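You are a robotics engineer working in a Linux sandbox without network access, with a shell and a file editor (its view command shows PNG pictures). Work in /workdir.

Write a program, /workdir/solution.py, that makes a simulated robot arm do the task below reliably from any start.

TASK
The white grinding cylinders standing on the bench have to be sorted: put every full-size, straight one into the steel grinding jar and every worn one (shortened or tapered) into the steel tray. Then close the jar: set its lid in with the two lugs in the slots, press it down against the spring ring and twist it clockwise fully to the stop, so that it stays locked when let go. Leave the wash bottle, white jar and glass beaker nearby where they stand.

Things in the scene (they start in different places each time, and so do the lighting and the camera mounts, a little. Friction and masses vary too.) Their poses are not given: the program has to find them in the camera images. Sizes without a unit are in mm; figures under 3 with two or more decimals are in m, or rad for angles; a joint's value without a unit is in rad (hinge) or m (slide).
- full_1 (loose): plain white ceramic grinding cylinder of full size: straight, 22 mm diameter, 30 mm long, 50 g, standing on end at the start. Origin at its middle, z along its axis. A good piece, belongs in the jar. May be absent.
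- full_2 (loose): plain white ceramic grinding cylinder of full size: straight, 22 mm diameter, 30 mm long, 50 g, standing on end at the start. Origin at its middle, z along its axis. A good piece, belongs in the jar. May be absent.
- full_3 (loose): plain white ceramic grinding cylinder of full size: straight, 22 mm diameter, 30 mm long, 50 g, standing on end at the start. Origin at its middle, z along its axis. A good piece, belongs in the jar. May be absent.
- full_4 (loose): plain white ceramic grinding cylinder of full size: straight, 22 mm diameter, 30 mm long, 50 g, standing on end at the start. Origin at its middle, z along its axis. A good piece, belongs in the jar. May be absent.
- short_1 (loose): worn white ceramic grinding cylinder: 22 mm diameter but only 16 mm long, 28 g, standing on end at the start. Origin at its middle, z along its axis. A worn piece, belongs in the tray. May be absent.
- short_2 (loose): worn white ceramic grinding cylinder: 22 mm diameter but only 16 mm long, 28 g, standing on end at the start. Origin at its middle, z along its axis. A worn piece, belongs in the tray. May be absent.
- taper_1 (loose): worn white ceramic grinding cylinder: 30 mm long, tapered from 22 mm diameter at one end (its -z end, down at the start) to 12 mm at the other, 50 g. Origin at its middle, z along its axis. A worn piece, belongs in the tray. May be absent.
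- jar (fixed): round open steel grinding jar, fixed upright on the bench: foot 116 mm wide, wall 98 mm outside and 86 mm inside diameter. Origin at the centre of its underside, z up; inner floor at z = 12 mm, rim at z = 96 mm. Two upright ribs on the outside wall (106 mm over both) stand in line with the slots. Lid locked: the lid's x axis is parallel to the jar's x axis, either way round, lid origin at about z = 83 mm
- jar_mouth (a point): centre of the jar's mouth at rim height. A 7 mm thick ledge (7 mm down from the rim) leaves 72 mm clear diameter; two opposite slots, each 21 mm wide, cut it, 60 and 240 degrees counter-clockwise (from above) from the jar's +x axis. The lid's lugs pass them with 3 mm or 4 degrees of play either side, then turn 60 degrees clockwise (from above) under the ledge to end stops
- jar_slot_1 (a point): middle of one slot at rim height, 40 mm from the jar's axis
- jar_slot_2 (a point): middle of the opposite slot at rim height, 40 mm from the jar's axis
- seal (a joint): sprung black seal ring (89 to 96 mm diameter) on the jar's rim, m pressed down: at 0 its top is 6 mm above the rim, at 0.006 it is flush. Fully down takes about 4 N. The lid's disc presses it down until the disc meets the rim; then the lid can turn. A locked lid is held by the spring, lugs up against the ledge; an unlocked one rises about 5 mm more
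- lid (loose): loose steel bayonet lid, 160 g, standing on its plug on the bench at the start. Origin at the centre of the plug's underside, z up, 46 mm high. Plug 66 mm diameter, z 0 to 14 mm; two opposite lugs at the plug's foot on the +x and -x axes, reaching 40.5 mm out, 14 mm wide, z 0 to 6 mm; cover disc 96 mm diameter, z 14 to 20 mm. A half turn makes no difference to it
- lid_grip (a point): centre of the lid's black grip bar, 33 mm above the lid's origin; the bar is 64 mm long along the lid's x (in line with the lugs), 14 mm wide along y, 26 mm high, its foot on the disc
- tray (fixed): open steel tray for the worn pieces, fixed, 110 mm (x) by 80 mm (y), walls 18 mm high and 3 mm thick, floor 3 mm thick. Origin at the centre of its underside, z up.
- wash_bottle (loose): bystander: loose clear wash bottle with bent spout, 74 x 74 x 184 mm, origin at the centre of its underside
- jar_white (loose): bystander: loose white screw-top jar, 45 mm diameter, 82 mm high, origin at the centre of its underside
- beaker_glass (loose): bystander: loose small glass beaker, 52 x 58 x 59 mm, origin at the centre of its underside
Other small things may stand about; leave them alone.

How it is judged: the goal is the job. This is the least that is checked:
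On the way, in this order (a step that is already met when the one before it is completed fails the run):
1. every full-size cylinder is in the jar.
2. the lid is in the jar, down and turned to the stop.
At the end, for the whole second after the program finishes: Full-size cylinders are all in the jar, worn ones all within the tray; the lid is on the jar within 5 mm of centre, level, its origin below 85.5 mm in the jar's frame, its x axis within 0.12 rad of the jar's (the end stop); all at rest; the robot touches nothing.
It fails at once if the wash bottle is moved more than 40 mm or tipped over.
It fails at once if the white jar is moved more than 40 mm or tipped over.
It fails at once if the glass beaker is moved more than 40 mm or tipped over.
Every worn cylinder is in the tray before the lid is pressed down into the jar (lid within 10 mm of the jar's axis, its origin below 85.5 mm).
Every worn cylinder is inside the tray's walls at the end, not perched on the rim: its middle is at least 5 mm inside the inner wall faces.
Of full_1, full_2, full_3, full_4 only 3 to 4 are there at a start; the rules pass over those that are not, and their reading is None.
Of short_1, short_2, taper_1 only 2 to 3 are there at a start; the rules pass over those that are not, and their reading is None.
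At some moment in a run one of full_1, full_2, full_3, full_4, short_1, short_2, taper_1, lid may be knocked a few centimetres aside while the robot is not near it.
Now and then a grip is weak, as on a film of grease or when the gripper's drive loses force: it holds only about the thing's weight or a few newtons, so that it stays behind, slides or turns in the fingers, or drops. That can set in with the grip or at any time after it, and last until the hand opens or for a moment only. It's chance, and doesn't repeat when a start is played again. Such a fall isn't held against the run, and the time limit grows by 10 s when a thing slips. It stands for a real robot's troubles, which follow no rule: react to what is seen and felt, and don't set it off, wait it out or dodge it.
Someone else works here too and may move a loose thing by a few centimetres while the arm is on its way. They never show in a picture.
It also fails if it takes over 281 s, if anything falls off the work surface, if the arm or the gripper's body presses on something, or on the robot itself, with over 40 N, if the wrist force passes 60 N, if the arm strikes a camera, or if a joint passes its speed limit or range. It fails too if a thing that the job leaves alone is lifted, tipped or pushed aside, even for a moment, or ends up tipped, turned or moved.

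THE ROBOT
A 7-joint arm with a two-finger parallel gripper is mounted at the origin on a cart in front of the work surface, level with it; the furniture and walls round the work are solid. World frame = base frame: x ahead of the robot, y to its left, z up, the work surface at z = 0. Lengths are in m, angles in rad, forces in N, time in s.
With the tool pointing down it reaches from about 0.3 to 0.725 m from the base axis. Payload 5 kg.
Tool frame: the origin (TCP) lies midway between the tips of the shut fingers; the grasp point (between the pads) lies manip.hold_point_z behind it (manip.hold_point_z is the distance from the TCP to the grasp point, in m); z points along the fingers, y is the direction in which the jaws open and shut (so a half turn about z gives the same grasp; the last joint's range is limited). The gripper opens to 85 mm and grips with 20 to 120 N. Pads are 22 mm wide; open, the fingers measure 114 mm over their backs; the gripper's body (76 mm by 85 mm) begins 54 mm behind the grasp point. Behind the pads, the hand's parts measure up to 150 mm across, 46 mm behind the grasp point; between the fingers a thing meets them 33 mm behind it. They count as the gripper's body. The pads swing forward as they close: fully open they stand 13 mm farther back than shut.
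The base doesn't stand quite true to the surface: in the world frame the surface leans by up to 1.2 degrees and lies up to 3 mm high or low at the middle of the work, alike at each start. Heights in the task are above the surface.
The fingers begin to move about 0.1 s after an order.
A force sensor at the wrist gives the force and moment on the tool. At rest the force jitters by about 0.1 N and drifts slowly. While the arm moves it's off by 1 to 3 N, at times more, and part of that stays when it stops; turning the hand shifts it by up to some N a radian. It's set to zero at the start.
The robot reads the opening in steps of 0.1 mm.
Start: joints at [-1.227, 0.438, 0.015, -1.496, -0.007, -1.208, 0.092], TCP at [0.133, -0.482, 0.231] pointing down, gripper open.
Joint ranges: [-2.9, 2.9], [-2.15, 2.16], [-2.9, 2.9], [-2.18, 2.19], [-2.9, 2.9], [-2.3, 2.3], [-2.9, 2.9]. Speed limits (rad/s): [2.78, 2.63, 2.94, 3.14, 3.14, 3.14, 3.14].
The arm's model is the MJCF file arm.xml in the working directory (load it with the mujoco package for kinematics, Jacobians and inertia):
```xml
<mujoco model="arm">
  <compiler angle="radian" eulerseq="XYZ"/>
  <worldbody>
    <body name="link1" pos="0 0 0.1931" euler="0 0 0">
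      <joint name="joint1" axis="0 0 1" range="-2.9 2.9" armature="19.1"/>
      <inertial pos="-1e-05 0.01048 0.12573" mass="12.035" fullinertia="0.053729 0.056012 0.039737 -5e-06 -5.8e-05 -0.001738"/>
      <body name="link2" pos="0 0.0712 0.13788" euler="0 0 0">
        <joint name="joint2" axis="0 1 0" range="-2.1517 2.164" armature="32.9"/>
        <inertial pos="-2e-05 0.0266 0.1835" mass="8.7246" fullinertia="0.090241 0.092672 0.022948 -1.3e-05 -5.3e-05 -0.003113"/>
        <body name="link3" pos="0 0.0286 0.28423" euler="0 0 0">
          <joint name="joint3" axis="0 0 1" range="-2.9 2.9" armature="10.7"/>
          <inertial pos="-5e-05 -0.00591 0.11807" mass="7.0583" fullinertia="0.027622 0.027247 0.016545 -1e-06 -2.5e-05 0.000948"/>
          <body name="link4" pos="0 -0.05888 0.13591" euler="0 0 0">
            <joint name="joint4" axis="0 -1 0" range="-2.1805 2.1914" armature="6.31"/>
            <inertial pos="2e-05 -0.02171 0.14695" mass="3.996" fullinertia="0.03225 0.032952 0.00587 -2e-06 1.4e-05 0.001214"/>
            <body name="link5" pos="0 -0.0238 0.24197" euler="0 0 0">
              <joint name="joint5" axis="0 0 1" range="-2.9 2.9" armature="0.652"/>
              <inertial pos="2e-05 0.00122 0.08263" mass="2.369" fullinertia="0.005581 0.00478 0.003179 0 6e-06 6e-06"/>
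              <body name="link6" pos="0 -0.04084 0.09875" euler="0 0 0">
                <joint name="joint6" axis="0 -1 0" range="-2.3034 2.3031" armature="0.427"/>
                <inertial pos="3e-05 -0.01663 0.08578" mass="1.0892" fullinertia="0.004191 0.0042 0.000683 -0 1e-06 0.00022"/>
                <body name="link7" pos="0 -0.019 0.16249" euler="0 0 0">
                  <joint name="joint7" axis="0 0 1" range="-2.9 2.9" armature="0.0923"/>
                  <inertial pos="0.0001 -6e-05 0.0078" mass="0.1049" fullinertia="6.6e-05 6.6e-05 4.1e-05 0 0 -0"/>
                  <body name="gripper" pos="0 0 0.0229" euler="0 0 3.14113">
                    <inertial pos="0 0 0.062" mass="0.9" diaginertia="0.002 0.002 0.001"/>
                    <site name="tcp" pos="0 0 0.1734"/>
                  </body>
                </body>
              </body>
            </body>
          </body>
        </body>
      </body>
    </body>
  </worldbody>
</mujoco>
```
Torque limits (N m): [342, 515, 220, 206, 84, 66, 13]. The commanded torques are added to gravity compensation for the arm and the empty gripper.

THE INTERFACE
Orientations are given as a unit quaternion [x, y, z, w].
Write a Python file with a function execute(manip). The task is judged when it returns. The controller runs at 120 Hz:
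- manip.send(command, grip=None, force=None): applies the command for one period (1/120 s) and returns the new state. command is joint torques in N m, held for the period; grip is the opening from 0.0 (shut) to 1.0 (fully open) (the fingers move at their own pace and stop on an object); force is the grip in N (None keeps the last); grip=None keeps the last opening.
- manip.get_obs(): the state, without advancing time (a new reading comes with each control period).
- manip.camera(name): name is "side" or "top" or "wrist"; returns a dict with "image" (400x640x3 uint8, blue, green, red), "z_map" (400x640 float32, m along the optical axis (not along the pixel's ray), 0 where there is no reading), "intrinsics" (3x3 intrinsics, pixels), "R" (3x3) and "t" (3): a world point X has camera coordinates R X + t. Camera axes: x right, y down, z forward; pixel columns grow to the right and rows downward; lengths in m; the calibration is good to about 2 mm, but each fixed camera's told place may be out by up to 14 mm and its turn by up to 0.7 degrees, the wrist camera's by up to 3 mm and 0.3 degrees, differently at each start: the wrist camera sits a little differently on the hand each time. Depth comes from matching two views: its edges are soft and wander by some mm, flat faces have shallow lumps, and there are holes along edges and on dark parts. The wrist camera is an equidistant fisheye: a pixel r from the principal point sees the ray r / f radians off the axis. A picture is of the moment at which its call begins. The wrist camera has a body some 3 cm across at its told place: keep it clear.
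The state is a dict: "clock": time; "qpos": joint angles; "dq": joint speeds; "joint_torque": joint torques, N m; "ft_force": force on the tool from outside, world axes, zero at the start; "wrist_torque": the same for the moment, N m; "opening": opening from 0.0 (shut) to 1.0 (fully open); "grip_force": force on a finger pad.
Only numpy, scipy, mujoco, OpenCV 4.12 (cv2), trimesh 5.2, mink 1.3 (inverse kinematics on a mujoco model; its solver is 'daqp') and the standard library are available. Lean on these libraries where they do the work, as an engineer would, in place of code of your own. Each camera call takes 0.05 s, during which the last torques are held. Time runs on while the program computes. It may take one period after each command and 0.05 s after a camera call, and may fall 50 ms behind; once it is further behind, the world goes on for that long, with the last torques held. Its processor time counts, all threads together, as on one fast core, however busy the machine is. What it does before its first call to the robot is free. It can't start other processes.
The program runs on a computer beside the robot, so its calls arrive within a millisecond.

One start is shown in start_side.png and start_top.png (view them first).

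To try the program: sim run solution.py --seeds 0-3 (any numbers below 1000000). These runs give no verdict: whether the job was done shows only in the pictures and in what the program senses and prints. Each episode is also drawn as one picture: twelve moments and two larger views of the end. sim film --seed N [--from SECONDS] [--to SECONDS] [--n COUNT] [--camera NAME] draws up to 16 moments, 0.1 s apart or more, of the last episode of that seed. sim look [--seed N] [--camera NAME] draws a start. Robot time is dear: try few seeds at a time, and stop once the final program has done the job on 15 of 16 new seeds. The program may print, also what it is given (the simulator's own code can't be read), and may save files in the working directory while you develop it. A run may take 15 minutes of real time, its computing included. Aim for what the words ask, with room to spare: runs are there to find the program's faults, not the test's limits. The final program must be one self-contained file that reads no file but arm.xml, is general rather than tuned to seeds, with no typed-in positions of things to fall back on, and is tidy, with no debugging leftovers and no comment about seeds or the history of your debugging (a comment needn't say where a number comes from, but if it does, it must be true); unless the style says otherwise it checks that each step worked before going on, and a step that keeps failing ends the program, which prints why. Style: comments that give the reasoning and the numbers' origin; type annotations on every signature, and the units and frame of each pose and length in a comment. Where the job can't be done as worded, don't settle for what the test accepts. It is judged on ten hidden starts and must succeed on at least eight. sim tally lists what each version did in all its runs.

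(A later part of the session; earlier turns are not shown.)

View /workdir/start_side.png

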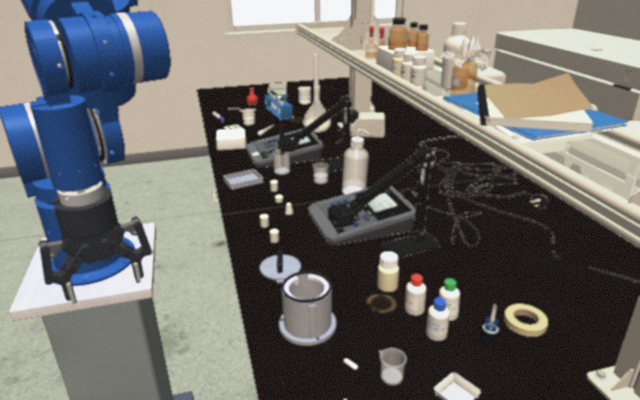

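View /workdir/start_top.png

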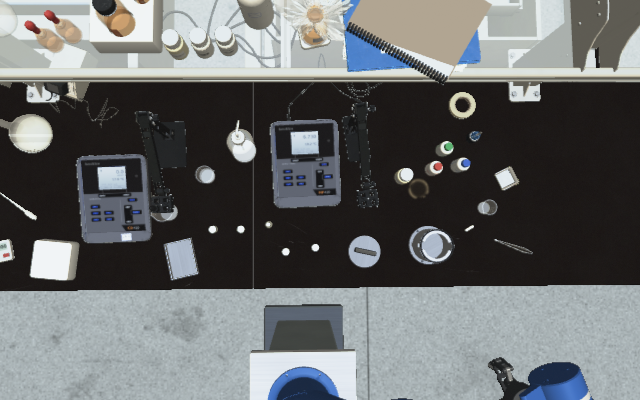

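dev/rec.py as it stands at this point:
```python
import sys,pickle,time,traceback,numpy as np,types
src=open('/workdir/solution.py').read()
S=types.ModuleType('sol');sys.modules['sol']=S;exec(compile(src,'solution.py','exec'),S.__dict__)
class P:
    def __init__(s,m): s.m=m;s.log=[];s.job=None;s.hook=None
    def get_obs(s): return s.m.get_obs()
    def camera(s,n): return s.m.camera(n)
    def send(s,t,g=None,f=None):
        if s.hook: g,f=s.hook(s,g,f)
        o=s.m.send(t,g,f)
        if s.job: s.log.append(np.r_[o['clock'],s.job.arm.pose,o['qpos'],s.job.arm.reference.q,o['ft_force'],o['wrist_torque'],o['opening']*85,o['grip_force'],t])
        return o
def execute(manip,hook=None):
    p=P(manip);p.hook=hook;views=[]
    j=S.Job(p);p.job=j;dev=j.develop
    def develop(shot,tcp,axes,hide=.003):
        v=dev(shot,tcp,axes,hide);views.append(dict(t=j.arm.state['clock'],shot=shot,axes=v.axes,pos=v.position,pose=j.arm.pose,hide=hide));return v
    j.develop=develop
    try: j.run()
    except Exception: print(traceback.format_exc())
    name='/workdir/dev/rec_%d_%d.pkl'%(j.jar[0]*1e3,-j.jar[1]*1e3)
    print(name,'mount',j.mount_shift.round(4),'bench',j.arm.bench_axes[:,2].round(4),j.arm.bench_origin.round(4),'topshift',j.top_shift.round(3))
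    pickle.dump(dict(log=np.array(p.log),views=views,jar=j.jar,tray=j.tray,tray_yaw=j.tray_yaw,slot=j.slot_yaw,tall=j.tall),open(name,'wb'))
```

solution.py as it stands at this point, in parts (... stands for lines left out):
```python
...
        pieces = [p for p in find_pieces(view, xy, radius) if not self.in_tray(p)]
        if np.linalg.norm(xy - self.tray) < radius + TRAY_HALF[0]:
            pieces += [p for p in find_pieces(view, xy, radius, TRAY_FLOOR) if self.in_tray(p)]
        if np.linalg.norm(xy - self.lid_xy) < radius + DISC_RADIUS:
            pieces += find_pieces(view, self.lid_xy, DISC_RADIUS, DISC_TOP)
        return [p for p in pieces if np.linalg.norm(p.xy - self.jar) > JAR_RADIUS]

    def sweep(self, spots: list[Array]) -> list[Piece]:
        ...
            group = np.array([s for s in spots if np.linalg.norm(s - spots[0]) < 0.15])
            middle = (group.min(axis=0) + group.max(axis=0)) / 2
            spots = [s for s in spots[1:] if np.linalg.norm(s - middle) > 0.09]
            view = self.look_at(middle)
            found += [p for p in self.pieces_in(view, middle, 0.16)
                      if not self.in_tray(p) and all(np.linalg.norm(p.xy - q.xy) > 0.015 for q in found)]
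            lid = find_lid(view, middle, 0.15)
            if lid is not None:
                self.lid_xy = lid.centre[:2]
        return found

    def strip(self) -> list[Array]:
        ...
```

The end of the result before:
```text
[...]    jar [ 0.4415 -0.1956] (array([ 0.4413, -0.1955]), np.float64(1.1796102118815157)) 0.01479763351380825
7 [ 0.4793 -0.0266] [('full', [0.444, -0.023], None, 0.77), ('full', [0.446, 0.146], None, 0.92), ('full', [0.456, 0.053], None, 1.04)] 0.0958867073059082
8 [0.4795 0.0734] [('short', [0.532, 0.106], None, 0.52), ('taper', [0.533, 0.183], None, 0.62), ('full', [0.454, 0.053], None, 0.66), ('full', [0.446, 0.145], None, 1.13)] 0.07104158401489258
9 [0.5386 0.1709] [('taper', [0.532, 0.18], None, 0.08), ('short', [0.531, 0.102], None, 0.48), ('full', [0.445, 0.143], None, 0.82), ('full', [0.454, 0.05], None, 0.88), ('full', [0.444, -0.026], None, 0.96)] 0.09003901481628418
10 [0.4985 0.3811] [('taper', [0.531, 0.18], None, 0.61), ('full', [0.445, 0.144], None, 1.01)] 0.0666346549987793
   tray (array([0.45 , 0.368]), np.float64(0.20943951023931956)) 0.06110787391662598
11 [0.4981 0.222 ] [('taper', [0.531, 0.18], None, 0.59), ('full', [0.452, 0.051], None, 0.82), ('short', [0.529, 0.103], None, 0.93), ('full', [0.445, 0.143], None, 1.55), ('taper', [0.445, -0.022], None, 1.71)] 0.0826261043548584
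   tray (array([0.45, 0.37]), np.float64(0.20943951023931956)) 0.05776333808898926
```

```bash
cd /workdir; cat > dev/edlib.py <<'E'
s=open('solution.py').read()
def rep(a,b):
    global s
    assert s.count(a)==1,(s.count(a),a)
    s=s.replace(a,b)
def between(a,b,new):
    global s
    i=s.index(a);j=s.index(b,i);s=s[:i]+new+s[j:]
def save(): open('solution.py','w').write(s)
E
cat > dev/ed2.py <<'E'
from edlib import *
rep('''        if np.linalg.norm(xy - self.lid_xy) < radius + DISC_RADIUS:
            pieces += find_pieces(view, self.lid_xy, DISC_RADIUS, DISC_TOP)
''','''        lid = find_lid(view, xy, radius + DISC_RADIUS)
        if lid is not None:
            self.lid_xy = lid.centre[:2]
            # A corner of the disc, cut off by the bar's shadow, can pass for a lying piece.
            pieces = [p for p in pieces if np.linalg.norm(p.xy - self.lid_xy) > DISC_RADIUS]
            pieces += find_pieces(view, self.lid_xy, DISC_RADIUS, DISC_TOP)
''')
rep('''            view = self.look_at(middle)
            found += [p for p in self.pieces_in(view, middle, 0.16)''','''            found += [p for p in self.pieces_in(self.look_at(middle), middle, 0.16)''')
rep('''            lid = find_lid(view, middle, 0.15)
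            if lid is not None:
                self.lid_xy = lid.centre[:2]
''','')
save()
E
python dev/ed2.py; time sim run dev/rec.py --seeds 0
```

```text
seed 0: ran (95.08 s, 0.74 s of it while the program computed)
  peaks (forces smoothed over 0.04 s; joint_speed as a share of its limit): {'wrist_N': 26.51, 'joint_speed': 0.56}; upsets: ['full_3 knocked at 49.5 s']
  printed:
       5.9 s  jar at [ 0.4423 -0.1982], slots at 67.6 deg
       9.0 s  tray at [0.452 0.369], heading 12 deg
      11.2 s  found: taper, short, full, full, full
      15.7 s  holding a taper piece from [0.536 0.181], 16.8 mm wide
      27.4 s  holding a full piece from [0.449 0.143], 20.7 mm wide
      39.0 s  holding a short piece from [0.532 0.103], 20.1 mm wide
      50.8 s  holding a full piece from [0.457 0.052], 20.7 mm wide
      61.5 s  holding a full piece from [ 0.445 -0.026], 20.7 mm wide
      76.6 s  2 pieces in the tray; 3 let go in the jar, which holds the volume of 3.3
      88.0 s  lid pressed to 81.7 mm with 13.0 N
      91.0 s  twist met resistance -1.7 deg before the expected stop
      93.6 s  lid seen at 82.9 mm, -0.4 deg before the stop
      93.6 s  done: pieces sorted, lid locked
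    /workdir/dev/rec_442_198.pkl mount [ 0.0023 -0.0019  0.    ] bench [-4.0e-04 -6.6e-03  1.0e+00] [-0.     -0.      0.0042] topshift [-0.008 -0.003]
seed 0 drawn, picture: /workdir/pics/film_4_0.png
1 run

real	3m55.042s
user	0m0.037s
sys	0m0.019s
```

View /workdir/pics/film_4_0.png

```bash
cd /workdir; cat > dev/show.py <<'E'
import sys,pickle,cv2,numpy as np
d=pickle.load(open(sys.argv[1],'rb'));t0,t1=map(float,sys.argv[2:4])
ims=[cv2.putText(v['shot']['image'].copy(),'%.1f'%v['t'],(10,30),0,1,(0,255,255),2) for v in d['views'] if t0<=v['t']<=t1]
n=4 if len(ims)>9 else 3
while len(ims)%n: ims.append(ims[0]*0)
m=np.vstack([np.hstack(ims[i:i+n]) for i in range(0,len(ims),n)]);cv2.imwrite('m.png',cv2.resize(m,None,fx=3/n,fy=3/n,interpolation=cv2.INTER_AREA))
E
cat > dev/log.py <<'E'
import sys,pickle,numpy as np
np.set_printoptions(precision=2,suppress=True,linewidth=220)
d=pickle.load(open(sys.argv[1],'rb'));t0,t1,k=map(float,sys.argv[2:5]);L=d['log']
F=np.linalg.norm(L[:,21:24],axis=1);print('peakF',[(round(L[i,0],1),round(F[i])) for i in range(len(F)) if F[i]>9 and F[i]==F[max(0,i-60):i+60].max()])
print('max err',np.abs(L[:,7:14]-L[:,14:21]).max(0)*1e3)
for l in L[(L[:,0]>t0)&(L[:,0]<t1)][::int(k)]: print('%.2f'%l[0],l[1:4]*1e3,'%.1f'%np.degrees(l[4]),'F',l[21:24],'T',l[24:27],l[27:29],(l[7:14]-l[14:21])*1e3)
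E
python dev/show.py dev/rec_442_198.pkl 0 200; python dev/log.py dev/rec_442_198.pkl 86.5 92.5 8;python dev/log.py dev/rec_442_198.pkl 14 21 20
```

View /workdir/m.png

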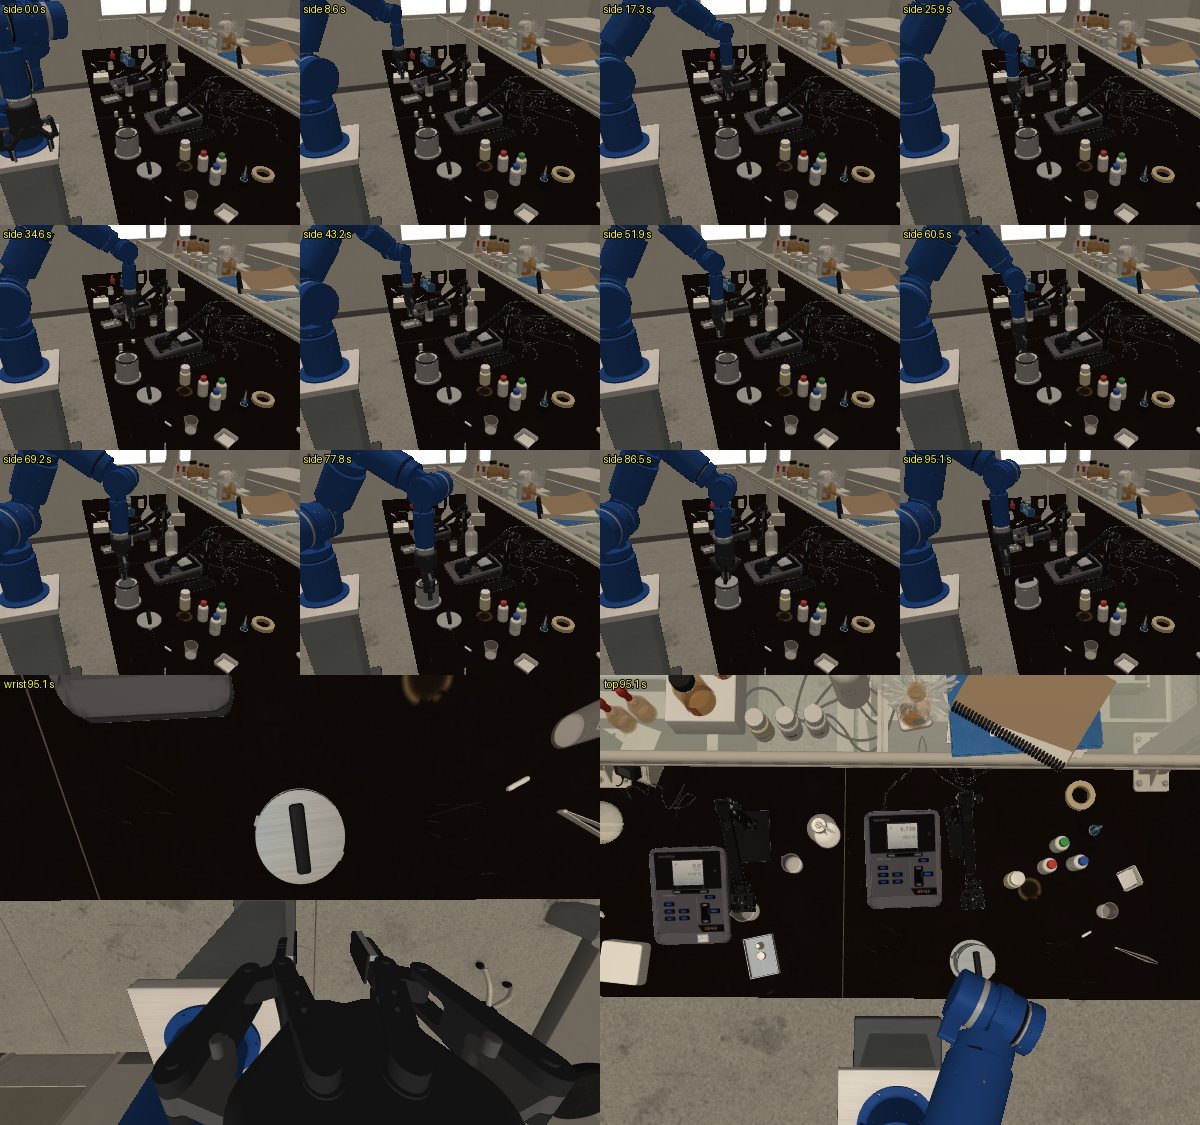

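```text
peakF [(np.float64(15.6), 9), (np.float64(27.3), 17), (np.float64(38.8), 16), (np.float64(44.9), 22), (np.float64(50.6), 16), (np.float64(61.4), 16), (np.float64(81.4), 34), (np.float64(87.9), 13), (np.float64(88.6), 20), (np.float64(89.3), 16), (np.float64(90.7), 16)]
max err [0.52 0.5  0.28 0.69 1.52 1.82 2.54]
86.51 [ 442.2  -199.58  112.35] 67.6 F [-2.23 -4.12  0.93] T [-0.09  0.14  0.04] [12.15 78.28] [ 0.03 -0.01 -0.08  0.04  0.05 -0.04  0.75]
86.58 [ 442.2  -199.58  111.6 ] 67.6 F [-2.47 -4.    0.76] T [-0.05  0.13  0.04] [12.15 78.29] [ 0.02 -0.01 -0.08  0.05  0.04 -0.06  0.76]
86.64 [ 442.2  -199.58  111.19] 67.6 F [-3.03 -3.6   0.89] T [0.01 0.22 0.05] [12.15 78.32] [ 0.01 -0.03 -0.08  0.11  0.04 -0.15  0.77]
86.71 [ 442.2  -199.58  111.06] 67.6 F [-3.1  -3.65  1.04] T [0.01 0.23 0.05] [12.15 78.33] [ 0.02 -0.16 -0.08  0.25  0.04 -0.43  0.77]
86.78 [ 442.2  -199.58  111.06] 67.6 F [-3.19 -3.53  1.03] T [0.   0.23 0.05] [12.15 78.33] [ 0.01 -0.16 -0.08  0.25  0.04 -0.45  0.77]
86.84 [ 442.2  -199.58  111.06] 67.6 F [-3.13 -3.67  1.02] T [0.01 0.23 0.05] [12.15 78.33] [ 0.01 -0.16 -0.08  0.25  0.04 -0.45  0.77]
86.91 [ 442.2  -199.58  111.04] 67.6 F [-3.06 -3.6   1.07] T [0.01 0.25 0.05] [12.15 78.33] [ 0.01 -0.19 -0.08  0.27  0.04 -0.5   0.77]
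86.97 [ 442.2  -199.58  110.94] 67.6 F [-3.09 -3.69  1.  ] T [0.03 0.22 0.05] [12.15 78.33] [ 0.01 -0.34 -0.08  0.37  0.04 -0.74  0.77]
87.04 [ 442.2  -199.58  110.73] 67.6 F [-2.94 -3.77  1.36] T [0.02 0.2  0.04] [12.15 78.33] [ 0.02 -0.16 -0.08  0.39  0.03 -0.67  0.77]
87.11 [ 442.2  -199.58  110.43] 67.6 F [-2.03 -3.64  1.43] T [-0.    0.02  0.02] [12.15 78.33] [ 0.01  0.09 -0.07  0.    0.03  0.05  0.77]
87.17 [ 442.2  -199.58  110.1 ] 67.6 F [-1.95 -3.52  1.47] T [ 0.   -0.    0.05] [12.15 78.34] [ 0.    0.13 -0.07 -0.08  0.03  0.2   0.78]
87.24 [ 442.2  -199.58  109.77] 67.6 F [-1.97 -3.51  1.61] T [ 0.03 -0.01  0.05] [12.15 78.34] [ 0.    0.09 -0.07 -0.06  0.02  0.14  0.78]
87.31 [ 442.2  -199.58  109.43] 67.6 F [-2.   -3.35  1.64] T [0.06 0.01 0.04] [12.15 78.35] [-0.    0.04 -0.07 -0.02  0.02  0.06  0.78]
87.38 [ 442.2  -199.58  109.1 ] 67.6 F [-2.14 -3.4   1.6 ] T [0.07 0.01 0.04] [12.15 78.36] [-0.01  0.01 -0.07 -0.02  0.02  0.03  0.79]
87.44 [ 442.2  -199.58  108.77] 67.6 F [-2.19 -3.36  1.65] T [ 0.08 -0.02  0.05] [12.15 78.38] [-0.01  0.01 -0.07 -0.01  0.02  0.02  0.79]
87.51 [ 442.2  -199.58  108.43] 67.6 F [-2.09 -3.34  1.99] T [0.11 0.   0.06] [12.15 78.39] [-0.01 -0.   -0.06  0.    0.01 -0.01  0.79]
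87.58 [ 442.2  -199.58  108.1 ] 67.6 F [-1.98 -3.29  2.13] T [ 0.14 -0.01  0.06] [12.15 78.41] [-0.02 -0.   -0.06  0.01  0.01 -0.02  0.8 ]
87.64 [ 442.2  -199.58  107.77] 67.6 F [-1.95 -3.19  2.25] T [ 0.16 -0.03  0.05] [12.15 78.43] [-0.02  0.   -0.06  0.01  0.   -0.02  0.8 ]
87.71 [ 442.2  -199.58  107.43] 67.6 F [-1.96 -2.91  2.47] T [ 0.19 -0.02  0.05] [12.15 78.45] [-0.02 -0.   -0.06  0.01  0.   -0.02  0.81]
87.78 [ 442.2  -199.58  107.1 ] 67.6 F [-1.95 -2.84  2.55] T [ 0.19 -0.02  0.05] [12.15 78.47] [-0.03 -0.01 -0.06  0.01 -0.   -0.02  0.81]
87.84 [ 442.2  -199.58  106.77] 67.6 F [-1.4  -2.36  6.1 ] T [ 0.3  -0.04  0.03] [12.15 79.11] [-0.03 -0.   -0.06  0.02 -0.01 -0.01  0.82]
87.91 [ 442.2  -199.63  106.77] 67.6 F [-2.77 -1.57 11.62] T [0.46 0.16 0.03] [12.15 79.78] [ 0.01  0.   -0.01  0.    0.01  0.   -0.01]
87.97 [ 442.2  -199.63  106.77] 67.6 F [-2.84 -1.49 11.7 ] T [0.46 0.17 0.03] [12.15 79.78] [ 0.02  0.01 -0.02  0.    0.01  0.   -0.01]
88.04 [ 442.2  -199.58  106.77] 67.6 F [-2.9  -2.84 11.14] T [0.24 0.2  0.04] [12.15 79.82] [-0.02  0.01 -0.02  0.   -0.08  0.04  0.28]
88.11 [ 442.2  -199.58  106.77] 67.4 F [-2.93 -2.99 11.09] T [0.18 0.21 0.15] [12.15 79.82] [-0.01  0.02 -0.03  0.02 -0.08  0.03 -0.76]
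88.17 [ 442.18 -199.57  106.77] 66.8 F [-2.21 -4.57  9.61] T [-0.12  0.15  0.18] [12.15 79.65] [-0.02  0.05 -0.04  0.08 -0.08  0.05 -0.88]
88.24 [ 442.15 -199.57  106.77] 65.7 F [-2.14 -4.77  9.95] T [-0.11  0.13  0.18] [12.15 79.65] [-0.03  0.09 -0.05  0.16 -0.04  0.01 -0.54]
88.31 [ 442.12 -199.57  106.77] 64.2 F [-2.37 -4.74 10.03] T [-0.12  0.13  0.19] [12.15 79.65] [-0.04  0.15 -0.05  0.27  0.01 -0.02 -0.31]
88.38 [ 442.08 -199.56  106.77] 62.7 F [-2.65 -4.48  9.87] T [-0.12  0.14  0.18] [12.15 79.65] [-0.06  0.2  -0.05  0.38  0.06 -0.06 -0.22]
88.44 [ 442.05 -199.56  106.77] 61.1 F [-2.7  -3.76  9.78] T [-0.11  0.14  0.19] [12.15 79.65] [-0.07  0.26 -0.05  0.49  0.11 -0.1  -0.13]
88.51 [ 442.01 -199.55  106.77] 59.6 F [-2.84 -4.17 10.07] T [-0.13  0.14  0.17] [12.15 79.65] [-0.09  0.31 -0.05  0.6   0.16 -0.13 -0.08]
88.58 [ 441.98 -199.54  106.77] 58.1 F [-2.44 -4.06 11.2 ] T [-0.15  0.07  0.2 ] [12.15 79.83] [-0.11  0.36 -0.05  0.68  0.2  -0.15 -0.06]
88.64 [ 441.94 -199.53  106.77] 56.6 F [-2.35 -4.72 17.42] T [-0.2  -0.01  0.22] [12.15 80.84] [-0.13  0.3  -0.07  0.5   0.23 -0.17 -0.27]
88.71 [ 441.9  -199.52  106.77] 55.0 F [-2.26 -4.03 13.82] T [-0.2  -0.03  0.2 ] [12.15 80.19] [-0.15  0.11 -0.06  0.22  0.3  -0.2  -0.07]
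88.78 [ 441.87 -199.51  106.77] 53.5 F [-2.9  -4.73 13.42] T [-0.18  0.02  0.2 ] [12.15 80.15] [-0.18  0.03 -0.06  0.07  0.34 -0.24 -0.02]
88.84 [ 441.83 -199.5   106.77] 52.0 F [-2.59 -4.35 13.98] T [-0.18  0.03  0.2 ] [12.15 80.21] [-0.2   0.01 -0.06  0.03  0.39 -0.27 -0.01]
88.91 [ 441.8  -199.49  106.77] 50.5 F [-3.22 -4.11 14.52] T [-0.15  0.06  0.22] [12.15 80.26] [-0.23  0.01 -0.06  0.04  0.44 -0.3  -0.03]
88.97 [ 441.77 -199.47  106.77] 48.9 F [-2.83 -3.73 14.44] T [-0.17  0.04  0.19] [12.15 80.27] [-0.26  0.01 -0.06  0.04  0.48 -0.32 -0.04]
89.04 [ 441.73 -199.46  106.77] 47.4 F [-2.87 -4.04 14.63] T [-0.18  0.06  0.21] [12.15 80.27] [-0.29  0.   -0.06  0.04  0.52 -0.35 -0.02]
89.11 [ 441.7  -199.44  106.77] 45.9 F [-3.55 -4.37 14.42] T [-0.24  0.1   0.19] [12.15 80.3 ] [-0.21  0.01 -0.07  0.05  0.56 -0.37 -0.02]
89.17 [ 441.67 -199.43  106.77] 44.3 F [-3.29 -3.99 14.6 ] T [-0.22  0.07  0.21] [12.15 80.3 ] [-0.03 -0.   -0.07  0.05  0.6  -0.39 -0.01]
89.24 [ 441.63 -199.41  106.77] 42.8 F [-2.96 -3.8  14.62] T [-0.19  0.06  0.21] [12.15 80.3 ] [ 0.01 -0.   -0.07  0.05  0.64 -0.41 -0.01]
89.31 [ 441.6  -199.39  106.77] 41.3 F [-3.04 -3.79 15.03] T [-0.18  0.07  0.21] [12.15 80.36] [ 0.02 -0.01 -0.07  0.05  0.68 -0.42 -0.02]
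89.38 [ 441.57 -199.37  106.77] 39.8 F [-2.74 -2.87 13.37] T [-0.02  0.02  0.18] [12.15 80.24] [ 0.04  0.   -0.05  0.01  0.25 -0.44  0.02]
89.44 [ 441.54 -199.35  106.77] 38.2 F [-3.07 -3.46 13.79] T [-0.09  0.06  0.19] [12.15 80.16] [ 0.03  0.03 -0.06 -0.   -0.05 -0.46  0.04]
89.51 [ 441.51 -199.33  106.77] 36.7 F [-3.19 -2.88 13.26] T [-0.09  0.09  0.19] [12.15 80.11] [-0.01  0.03 -0.06  0.   -0.07 -0.47  0.02]
89.58 [ 441.48 -199.31  106.77] 35.2 F [-3.15 -3.3  13.01] T [-0.1   0.1   0.18] [12.15 80.09] [-0.06  0.03 -0.06  0.01 -0.03 -0.48  0.03]
89.64 [ 441.45 -199.29  106.77] 33.6 F [-2.95 -2.94 12.21] T [-0.1   0.07  0.19] [12.15 80.07] [-0.1   0.02 -0.06  0.01  0.01 -0.49  0.02]
89.71 [ 441.42 -199.26  106.77] 32.1 F [-3.02 -3.53 11.68] T [-0.17  0.09  0.17] [12.15 80.01] [-0.09  0.02 -0.07  0.01  0.03 -0.49  0.04]
89.78 [ 441.39 -199.24  106.77] 30.6 F [-3.13 -3.19 11.58] T [-0.14  0.1   0.18] [12.15 80.  ] [ 0.09  0.01 -0.06  0.01  0.07 -0.49  0.03]
89.84 [ 441.37 -199.22  106.77] 29.1 F [-2.94 -2.93 12.26] T [-0.11  0.07  0.18] [12.15 80.  ] [ 0.11  0.02 -0.06  0.02  0.1  -0.5   0.01]
89.91 [ 441.34 -199.19  106.77] 27.5 F [-3.13 -3.01 12.35] T [-0.1   0.06  0.18] [12.15 79.98] [ 0.08  0.02 -0.06  0.03  0.13 -0.5  -0.  ]
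89.97 [ 441.31 -199.16  106.77] 26.0 F [-3.15 -2.55 11.29] T [-0.12  0.07  0.18] [12.15 79.95] [ 0.03  0.02 -0.06  0.03  0.16 -0.5   0.01]
90.04 [ 441.29 -199.14  106.77] 24.5 F [-3.35 -2.24 11.27] T [-0.1   0.06  0.18] [12.15 79.93] [-0.02  0.01 -0.06  0.03  0.19 -0.5   0.01]
90.11 [ 441.26 -199.11  106.77] 23.0 F [-3.23 -2.75 11.3 ] T [-0.09  0.05  0.18] [12.15 79.92] [-0.07  0.01 -0.06  0.03  0.21 -0.49  0.  ]
90.17 [ 441.24 -199.08  106.77] 21.4 F [-3.62 -2.49 11.51] T [-0.1   0.08  0.17] [12.15 79.94] [-0.12  0.01 -0.06  0.03  0.24 -0.49 -0.01]
90.24 [ 441.22 -199.05  106.77] 19.9 F [-3.2  -3.05 11.22] T [-0.16  0.1   0.18] [12.15 79.93] [ 0.03  0.   -0.06  0.02  0.25 -0.48  0.02]
90.31 [ 441.2  -199.03  106.77] 18.4 F [-3.32 -2.72 11.96] T [-0.1   0.07  0.18] [12.15 79.96] [ 0.12  0.01 -0.06  0.04  0.27 -0.47 -0.01]
90.38 [ 441.17 -199.    106.77] 16.8 F [-3.29 -1.51 11.21] T [0.03 0.03 0.16] [12.15 79.88] [ 0.09  0.02 -0.05  0.02  0.03 -0.46 -0.  ]
90.44 [ 441.15 -198.97  106.77] 15.3 F [-3.48 -2.13 11.25] T [-0.04  0.06  0.17] [12.15 79.83] [ 0.06  0.05 -0.06  0.01 -0.35 -0.45  0.04]
90.51 [ 441.13 -198.93  106.77] 13.8 F [-4.   -2.57 12.29] T [-0.05  0.09  0.18] [12.15 79.98] [ 0.04  0.07 -0.06  0.04 -0.35 -0.44 -0.02]
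90.58 [ 441.11 -198.9   106.77] 12.3 F [-3.88 -2.4  13.43] T [-0.07  0.09  0.2 ] [12.15 80.14] [ 0.02  0.09 -0.07  0.07 -0.34 -0.42 -0.05]
90.64 [ 441.1  -198.87  106.77] 10.7 F [-3.48 -2.49 14.56] T [-0.06  0.08  0.2 ] [12.15 80.28] [ 0.02  0.11 -0.07  0.09 -0.33 -0.4  -0.06]
90.71 [ 441.08 -198.84  106.77] 9.2 F [-3.07 -1.86  9.41] T [-0.09  0.05  0.14] [12.15 79.87] [ 0.01  0.04 -0.06  0.03 -0.3  -0.38  0.01]
90.78 [ 441.06 -198.81  106.77] 7.7 F [-3.19 -2.46  7.9 ] T [-0.06  0.05  0.15] [12.15 79.58] [ 0.02 -0.04 -0.05 -0.11 -0.28 -0.36  0.16]
90.84 [ 441.05 -198.77  106.77] 6.1 F [-3.55  5.43 11.64] T [1.32 0.12 0.76] [12.15 80.54] [ 0.15 -0.07  0.03 -0.13 -0.17 -0.42 -1.71]
90.91 [ 440.88 -198.67  106.77] 5.9 F [-3.51  3.68 11.29] T [1.04 0.14 0.88] [12.15 80.66] [ 0.    0.   -0.01 -0.   -0.    0.01  0.33]
90.97 [ 440.88 -198.67  106.77] 5.9 F [-3.46  3.88 11.31] T [1.04 0.15 0.88] [12.15 80.65] [-0.   -0.   -0.01  0.    0.    0.01  0.04]
91.04 [ 440.88 -198.68  106.77] 5.9 F [-3.58  3.88 11.27] T [1.06 0.14 0.88] [12.15 80.65] [ 0.  0.  0. -0. -0.  0.  0.]
91.11 [ 440.88 -198.68  106.77] 5.9 F [-3.55  3.85 11.37] T [1.04 0.13 0.87] [12.15 80.64] [ 0.    0.   -0.01 -0.    0.   -0.   -0.  ]
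91.17 [ 440.88 -198.68  106.77] 5.9 F [-3.18 -1.53  0.21] T [-0.06  0.11  0.03] [19.24  0.  ] [-0.03  0.06 -0.05 -0.06 -0.03  0.06  0.34]
91.24 [ 440.88 -198.68  106.77] 5.9 F [-3.26 -1.75  0.28] T [-0.07  0.12  0.03] [29.13  0.  ] [-0.05  0.06 -0.07 -0.05 -0.03  0.07  0.34]
91.31 [ 440.88 -198.68  106.77] 5.9 F [-3.32 -1.8   0.2 ] T [-0.07  0.11  0.02] [35.8  0. ] [-0.05  0.07 -0.07 -0.05 -0.03  0.06  0.34]
91.38 [ 440.88 -198.68  106.77] 5.9 F [-3.33 -1.73  0.14] T [-0.06  0.11  0.03] [36.01  0.  ] [-0.04  0.07 -0.07 -0.05 -0.03  0.07  0.34]
91.44 [ 440.88 -198.68  106.78] 5.9 F [-3.27 -1.73  0.03] T [-0.06  0.11  0.04] [36.01  0.  ] [-0.04  0.07 -0.07 -0.06 -0.03  0.08  0.34]
91.51 [ 440.88 -198.68  107.38] 5.9 F [-3.05 -1.71 -0.63] T [-0.07  0.11  0.04] [36.01  0.  ] [-0.04  0.2  -0.07 -0.21 -0.02  0.81  0.33]
91.58 [ 440.88 -198.68  110.04] 5.9 F [-3.35 -1.69 -0.98] T [-0.06  0.1   0.03] [36.01  0.  ] [-0.01  0.07 -0.07 -0.08  0.02  0.43  0.31]
91.64 [ 440.88 -198.68  115.38] 5.9 F [-3.31 -2.07  0.06] T [-0.06  0.12  0.04] [36.01  0.  ] [ 0.07 -0.02 -0.07 -0.01  0.09  0.24  0.28]
91.71 [ 440.88 -198.68  122.78] 5.9 F [-3.74 -1.97 -0.26] T [-0.05  0.12  0.04] [36.01  0.  ] [ 0.17 -0.05 -0.08  0.01  0.17  0.15  0.24]
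91.78 [ 440.88 -198.68  130.77] 5.9 F [-3.31 -2.27  0.46] T [-0.05  0.09  0.03] [36.01  0.  ] [ 0.28 -0.01 -0.08 -0.01  0.26  0.12  0.2 ]
91.84 [ 440.88 -198.68  138.16] 5.9 F [-2.59 -2.23  0.33] T [-0.06  0.12  0.04] [36.01  0.  ] [ 0.38 -0.02 -0.09  0.01  0.33  0.07  0.16]
91.91 [ 440.88 -198.68  143.5 ] 5.9 F [-2.68 -1.59  0.36] T [-0.06  0.11  0.03] [36.01  0.  ] [ 0.45  0.01 -0.09 -0.01  0.39  0.04  0.14]
91.97 [ 440.88 -198.68  146.16] 5.9 F [-3.36 -1.31  0.07] T [-0.05  0.12  0.01] [36.01  0.  ] [ 0.48  0.04 -0.09 -0.01  0.41  0.02  0.13]
92.04 [ 440.88 -198.68  146.77] 5.9 F [-2.92 -1.41  0.09] T [-0.05  0.1   0.02] [36.01  0.  ] [ 0.32  0.08 -0.09 -0.07  0.42  0.06  0.13]
92.11 [ 440.88 -198.68  146.77] 5.9 F [-2.89 -1.4  -0.11] T [-0.05  0.11  0.03] [36.01  0.  ] [ 0.15  0.11 -0.09 -0.09  0.42  0.07  0.12]
92.17 [ 440.88 -198.68  146.78] 5.9 F [-2.84 -1.23 -0.19] T [-0.04  0.12  0.02] [36.01  0.  ] [ 0.12  0.12 -0.09 -0.1   0.43  0.1   0.12]
92.24 [ 440.88 -198.68  147.29] 5.9 F [-2.48 -1.54  0.03] T [-0.06  0.07  0.02] [36.01  0.  ] [ 0.12  0.19 -0.08 -0.21  0.43  1.    0.12]
92.31 [ 440.88 -198.68  149.22] 5.9 F [-3.17 -1.43 -0.19] T [-0.06  0.11  0.03] [43.11  0.  ] [ 0.14  0.03 -0.09 -0.05  0.45  0.39  0.11]
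92.38 [ 440.88 -198.68  152.87] 5.9 F [-3.68 -1.52  0.16] T [-0.05  0.12  0.03] [44.93  0.  ] [ 0.19 -0.03 -0.09  0.    0.49  0.21  0.1 ]
92.44 [ 440.88 -198.68  157.74] 5.9 F [-3.41 -1.45 -0.72] T [-0.05  0.12  0.01] [45.04  0.  ] [ 0.26 -0.04 -0.1   0.02  0.53  0.13  0.08]
peakF [(np.float64(15.6), 9), (np.float64(27.3), 17), (np.float64(38.8), 16), (np.float64(44.9), 22), (np.float64(50.6), 16), (np.float64(61.4), 16), (np.float64(81.4), 34), (np.float64(87.9), 13), (np.float64(88.6), 20), (np.float64(89.3), 16), (np.float64(90.7), 16)]
max err [0.52 0.5  0.28 0.69 1.52 1.82 2.54]
14.01 [535.8 180.8  42. ] 15.0 F [-3.51 -1.86  0.22] T [-0.06  0.12  0.02] [38.05  0.  ] [-0.07 -0.1  -0.04  0.16  0.42 -0.14  0.37]
14.18 [535.8  180.8   40.35] 15.0 F [-3.45 -1.85  0.41] T [-0.07  0.12  0.02] [38.05  0.  ] [-0.09 -0.02 -0.05  0.05  0.4  -0.34  0.39]
14.34 [535.8  180.8   34.33] 15.0 F [-3.31 -2.14  0.1 ] T [-0.08  0.11  0.03] [38.05  0.  ] [-0.15  0.02 -0.04 -0.04  0.32 -0.04  0.46]
14.51 [535.8  180.8   27.67] 15.0 F [-3.28 -2.02  0.6 ] T [-0.07  0.11  0.01] [38.05  0.  ] [-0.22 -0.02 -0.04  0.    0.22 -0.01  0.53]
14.68 [535.8 180.8  21. ] 15.0 F [-3.21 -1.89 -0.12] T [-0.07  0.12  0.03] [38.05  0.  ] [-0.29  0.   -0.04  0.01  0.13  0.01  0.6 ]
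14.84 [535.8  180.8   14.33] 15.0 F [-3.53 -2.   -0.24] T [-0.08  0.11  0.03] [38.05  0.  ] [-0.01  0.   -0.04 -0.01  0.03 -0.01  0.67]
15.01 [535.8  180.8    7.79] 15.0 F [-3.6  -2.25 -0.26] T [-0.07  0.12  0.03] [38.05  0.  ] [-0.    0.01 -0.03 -0.01 -0.07  0.    0.75]
15.18 [535.8  180.8    4.59] 15.0 F [-3.5  -2.11  0.03] T [-0.07  0.12  0.03] [38.05  0.  ] [-0.03 -0.   -0.03  0.26 -0.12 -0.06  0.78]
15.34 [535.8 180.8   4.5] 15.0 F [-3.54 -2.2   0.11] T [-0.07  0.11  0.04] [38.05  0.  ] [-0.03 -0.09 -0.03  0.29 -0.12 -0.2   0.79]
15.51 [535.8 180.8   4.5] 15.0 F [-3.49 -2.26 -0.02] T [-0.08  0.12  0.05] [27.2  0. ] [-0.03 -0.09 -0.03  0.29 -0.12 -0.2   0.79]
15.68 [535.8 180.8   4.5] 15.0 F [-3.84 -2.3   7.29] T [-0.08  0.24  0.03] [16.77 29.97] [-0.03 -0.14 -0.05  0.34 -0.14 -0.22  0.79]
15.84 [535.8  180.8    5.23] 15.0 F [-2.56 -1.7  -0.82] T [-0.05  0.05  0.03] [16.77 28.89] [-0.02  0.19 -0.02  0.1  -0.11  1.08  0.78]
16.01 [535.8  180.8   12.84] 15.0 F [-3.61 -1.97 -0.12] T [-0.07  0.1   0.03] [16.77 28.89] [ 0.06  0.03 -0.03 -0.17  0.01  0.18  0.69]
16.18 [535.8  180.8   22.39] 15.0 F [-3.27 -2.12 -0.24] T [-0.07  0.11  0.02] [16.77 28.89] [ 0.16  0.01 -0.04 -0.03  0.14  0.05  0.59]
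16.34 [535.8 180.8  24.5] 15.0 F [-3.39 -2.18 -0.53] T [-0.06  0.12  0.04] [16.77 28.89] [ 0.18  0.1  -0.03 -0.2   0.17  0.16  0.56]
16.51 [535.8  180.8   25.35] 15.0 F [-3.24 -1.81 -1.19] T [-0.07  0.12  0.01] [16.77 28.88] [ 0.18  0.23 -0.02 -0.34  0.19  0.91  0.55]
16.68 [535.8  180.8   41.52] 15.0 F [-3.59 -1.62 -0.55] T [-0.08  0.1   0.03] [16.77 28.89] [ 0.36 -0.04 -0.03  0.04  0.42  0.16  0.38]
16.84 [535.8  180.8   67.12] 15.0 F [-2.76 -2.    0.4 ] T [-0.07  0.11  0.03] [16.77 28.9 ] [ 0.06 -0.03 -0.06  0.03  0.73  0.07  0.14]
17.01 [535.8  180.8   74.99] 15.0 F [-3.35 -2.36 -0.37] T [-0.08  0.12  0.02] [16.77 28.89] [ 0.13  0.08 -0.05 -0.09  0.83  0.07  0.07]
17.18 [535.61 181.1   75.  ] 15.0 F [-2.62 -2.76 -0.48] T [-0.14  0.06  0.02] [16.77 28.89] [-0.14  0.25 -0.09  0.14  0.81 -0.07 -0.54]
17.34 [527.49 194.17  75.  ] 14.8 F [-2.85 -3.16 -1.08] T [-0.14  0.08  0.03] [16.77 28.89] [-0.01 -0.01 -0.08  0.06  0.87 -0.2  -0.09]
17.51 [510.31 221.86  75.  ] 14.3 F [-3.26 -1.72 -1.51] T [-0.09  0.1   0.02] [16.77 28.89] [-0.07  0.01 -0.04  0.03  0.86 -0.04 -0.04]
17.68 [492.72 250.18  75.  ] 13.9 F [-3.93 -1.13 -0.72] T [-0.07  0.1   0.03] [16.77 28.89] [-0.02 -0.   -0.04  0.01 -0.13 -0.01 -0.02]
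17.84 [475.14 278.5   75.  ] 13.4 F [-2.9  -1.73 -0.41] T [-0.08  0.11  0.03] [16.77 28.89] [-0.    0.   -0.04 -0.01 -0.16 -0.   -0.  ]
18.01 [457.56 306.82  75.  ] 12.9 F [-3.71 -1.66 -0.91] T [-0.07  0.11  0.03] [16.77 28.89] [ 0.01 -0.26 -0.05 -0.32 -0.14  0.31 -0.  ]
18.18 [439.98 335.14  75.  ] 12.5 F [-3.61 -2.55 -1.22] T [-0.09  0.11  0.02] [16.77 28.89] [-0.   -0.1  -0.04 -0.11 -0.11  0.61  0.01]
18.34 [425.56 358.37  75.  ] 12.1 F [-3.99 -1.15 -0.16] T [0.   0.16 0.03] [16.77 28.89] [ 0.01 -0.01  0.01 -0.02  0.11  0.15 -0.02]
18.51 [422.95 362.56  75.  ] 12.0 F [-3.09 -2.13 -0.2 ] T [-0.09  0.1   0.03] [16.77 28.89] [-0.13 -0.1  -0.06 -0.1   0.15  0.26 -0.09]
18.68 [422.95 362.56  75.  ] 12.0 F [-3.1  -2.04 -0.26] T [-0.07  0.1   0.03] [16.77 28.89] [-0.12 -0.1  -0.05 -0.11  0.15  0.26 -0.1 ]
18.89 [427.59 363.54  75.  ] 12.0 F [-3.72 -2.17 -0.45] T [-0.09  0.17  0.03] [16.77 28.89] [ 0.1  -0.06 -0.04 -0.1   0.17  0.33  0.26]
19.06 [448.63 368.02  75.  ] 12.0 F [-3.53 -2.28 -0.47] T [-0.07  0.11  0.03] [16.77 28.89] [-0.    0.03 -0.06 -0.    0.21  0.11  0.05]
19.23 [472.1  373.01  75.  ] 12.0 F [-3.15 -1.57  0.12] T [-0.07  0.05  0.03] [16.77 28.89] [-0.03  0.02 -0.08  0.03  0.26  0.04  0.02]
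19.39 [481.55 375.01  75.  ] 12.0 F [-3.13 -1.94 -0.84] T [-0.06  0.09  0.03] [16.77 28.89] [ 0.04 -0.06 -0.06 -0.05  0.28 -0.01  0.05]
19.56 [481.64 375.03  74.97] 12.0 F [-3.29 -1.96 -0.54] T [-0.08  0.11  0.04] [16.77 28.89] [ 0.09 -0.14 -0.05 -0.06  0.28 -0.02  0.13]
19.73 [481.64 375.03  70.11] 12.0 F [-3.63 -1.87  0.02] T [-0.05  0.11  0.03] [16.77 28.89] [ 0.05  0.01 -0.05  0.06  0.24 -0.26  0.16]
19.89 [481.64 375.03  57.16] 12.0 F [-3.73 -2.2  -0.79] T [-0.07  0.1   0.04] [16.77 28.89] [-0.06  0.02 -0.04  0.    0.15 -0.07  0.23]
20.06 [481.64 375.03  50.22] 12.0 F [-3.19 -1.82 -0.91] T [-0.05  0.12  0.03] [16.77 28.89] [-0.11 -0.03 -0.03  0.02  0.1  -0.02  0.27]
20.23 [481.64 375.03  50.  ] 12.0 F [-3.25 -1.59 -0.42] T [-0.06  0.1   0.03] [16.77 28.89] [-0.11 -0.1  -0.03  0.14  0.09 -0.12  0.27]
20.39 [481.64 375.03  48.55] 12.0 F [-3.08 -1.79 -0.08] T [-0.07  0.1   0.03] [16.77 28.89] [-0.12 -0.03 -0.03  0.05  0.08 -0.42  0.28]
20.56 [481.64 375.03  43.29] 12.0 F [-3.08 -1.86 -0.53] T [-0.06  0.11  0.03] [16.77 28.89] [-0.17 -0.   -0.03 -0.04  0.04 -0.05  0.31]
20.73 [481.64 375.03  37.46] 12.0 F [-3.34 -1.8  -0.82] T [-0.04  0.1   0.03] [16.77 28.89] [-0.21 -0.01 -0.03 -0.01 -0.   -0.01  0.34]
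20.89 [481.64 375.03  31.62] 12.0 F [-3.24 -2.24 -0.6 ] T [-0.07  0.11  0.03] [16.77 28.89] [-0.26  0.   -0.03  0.01 -0.05 -0.    0.37]
```

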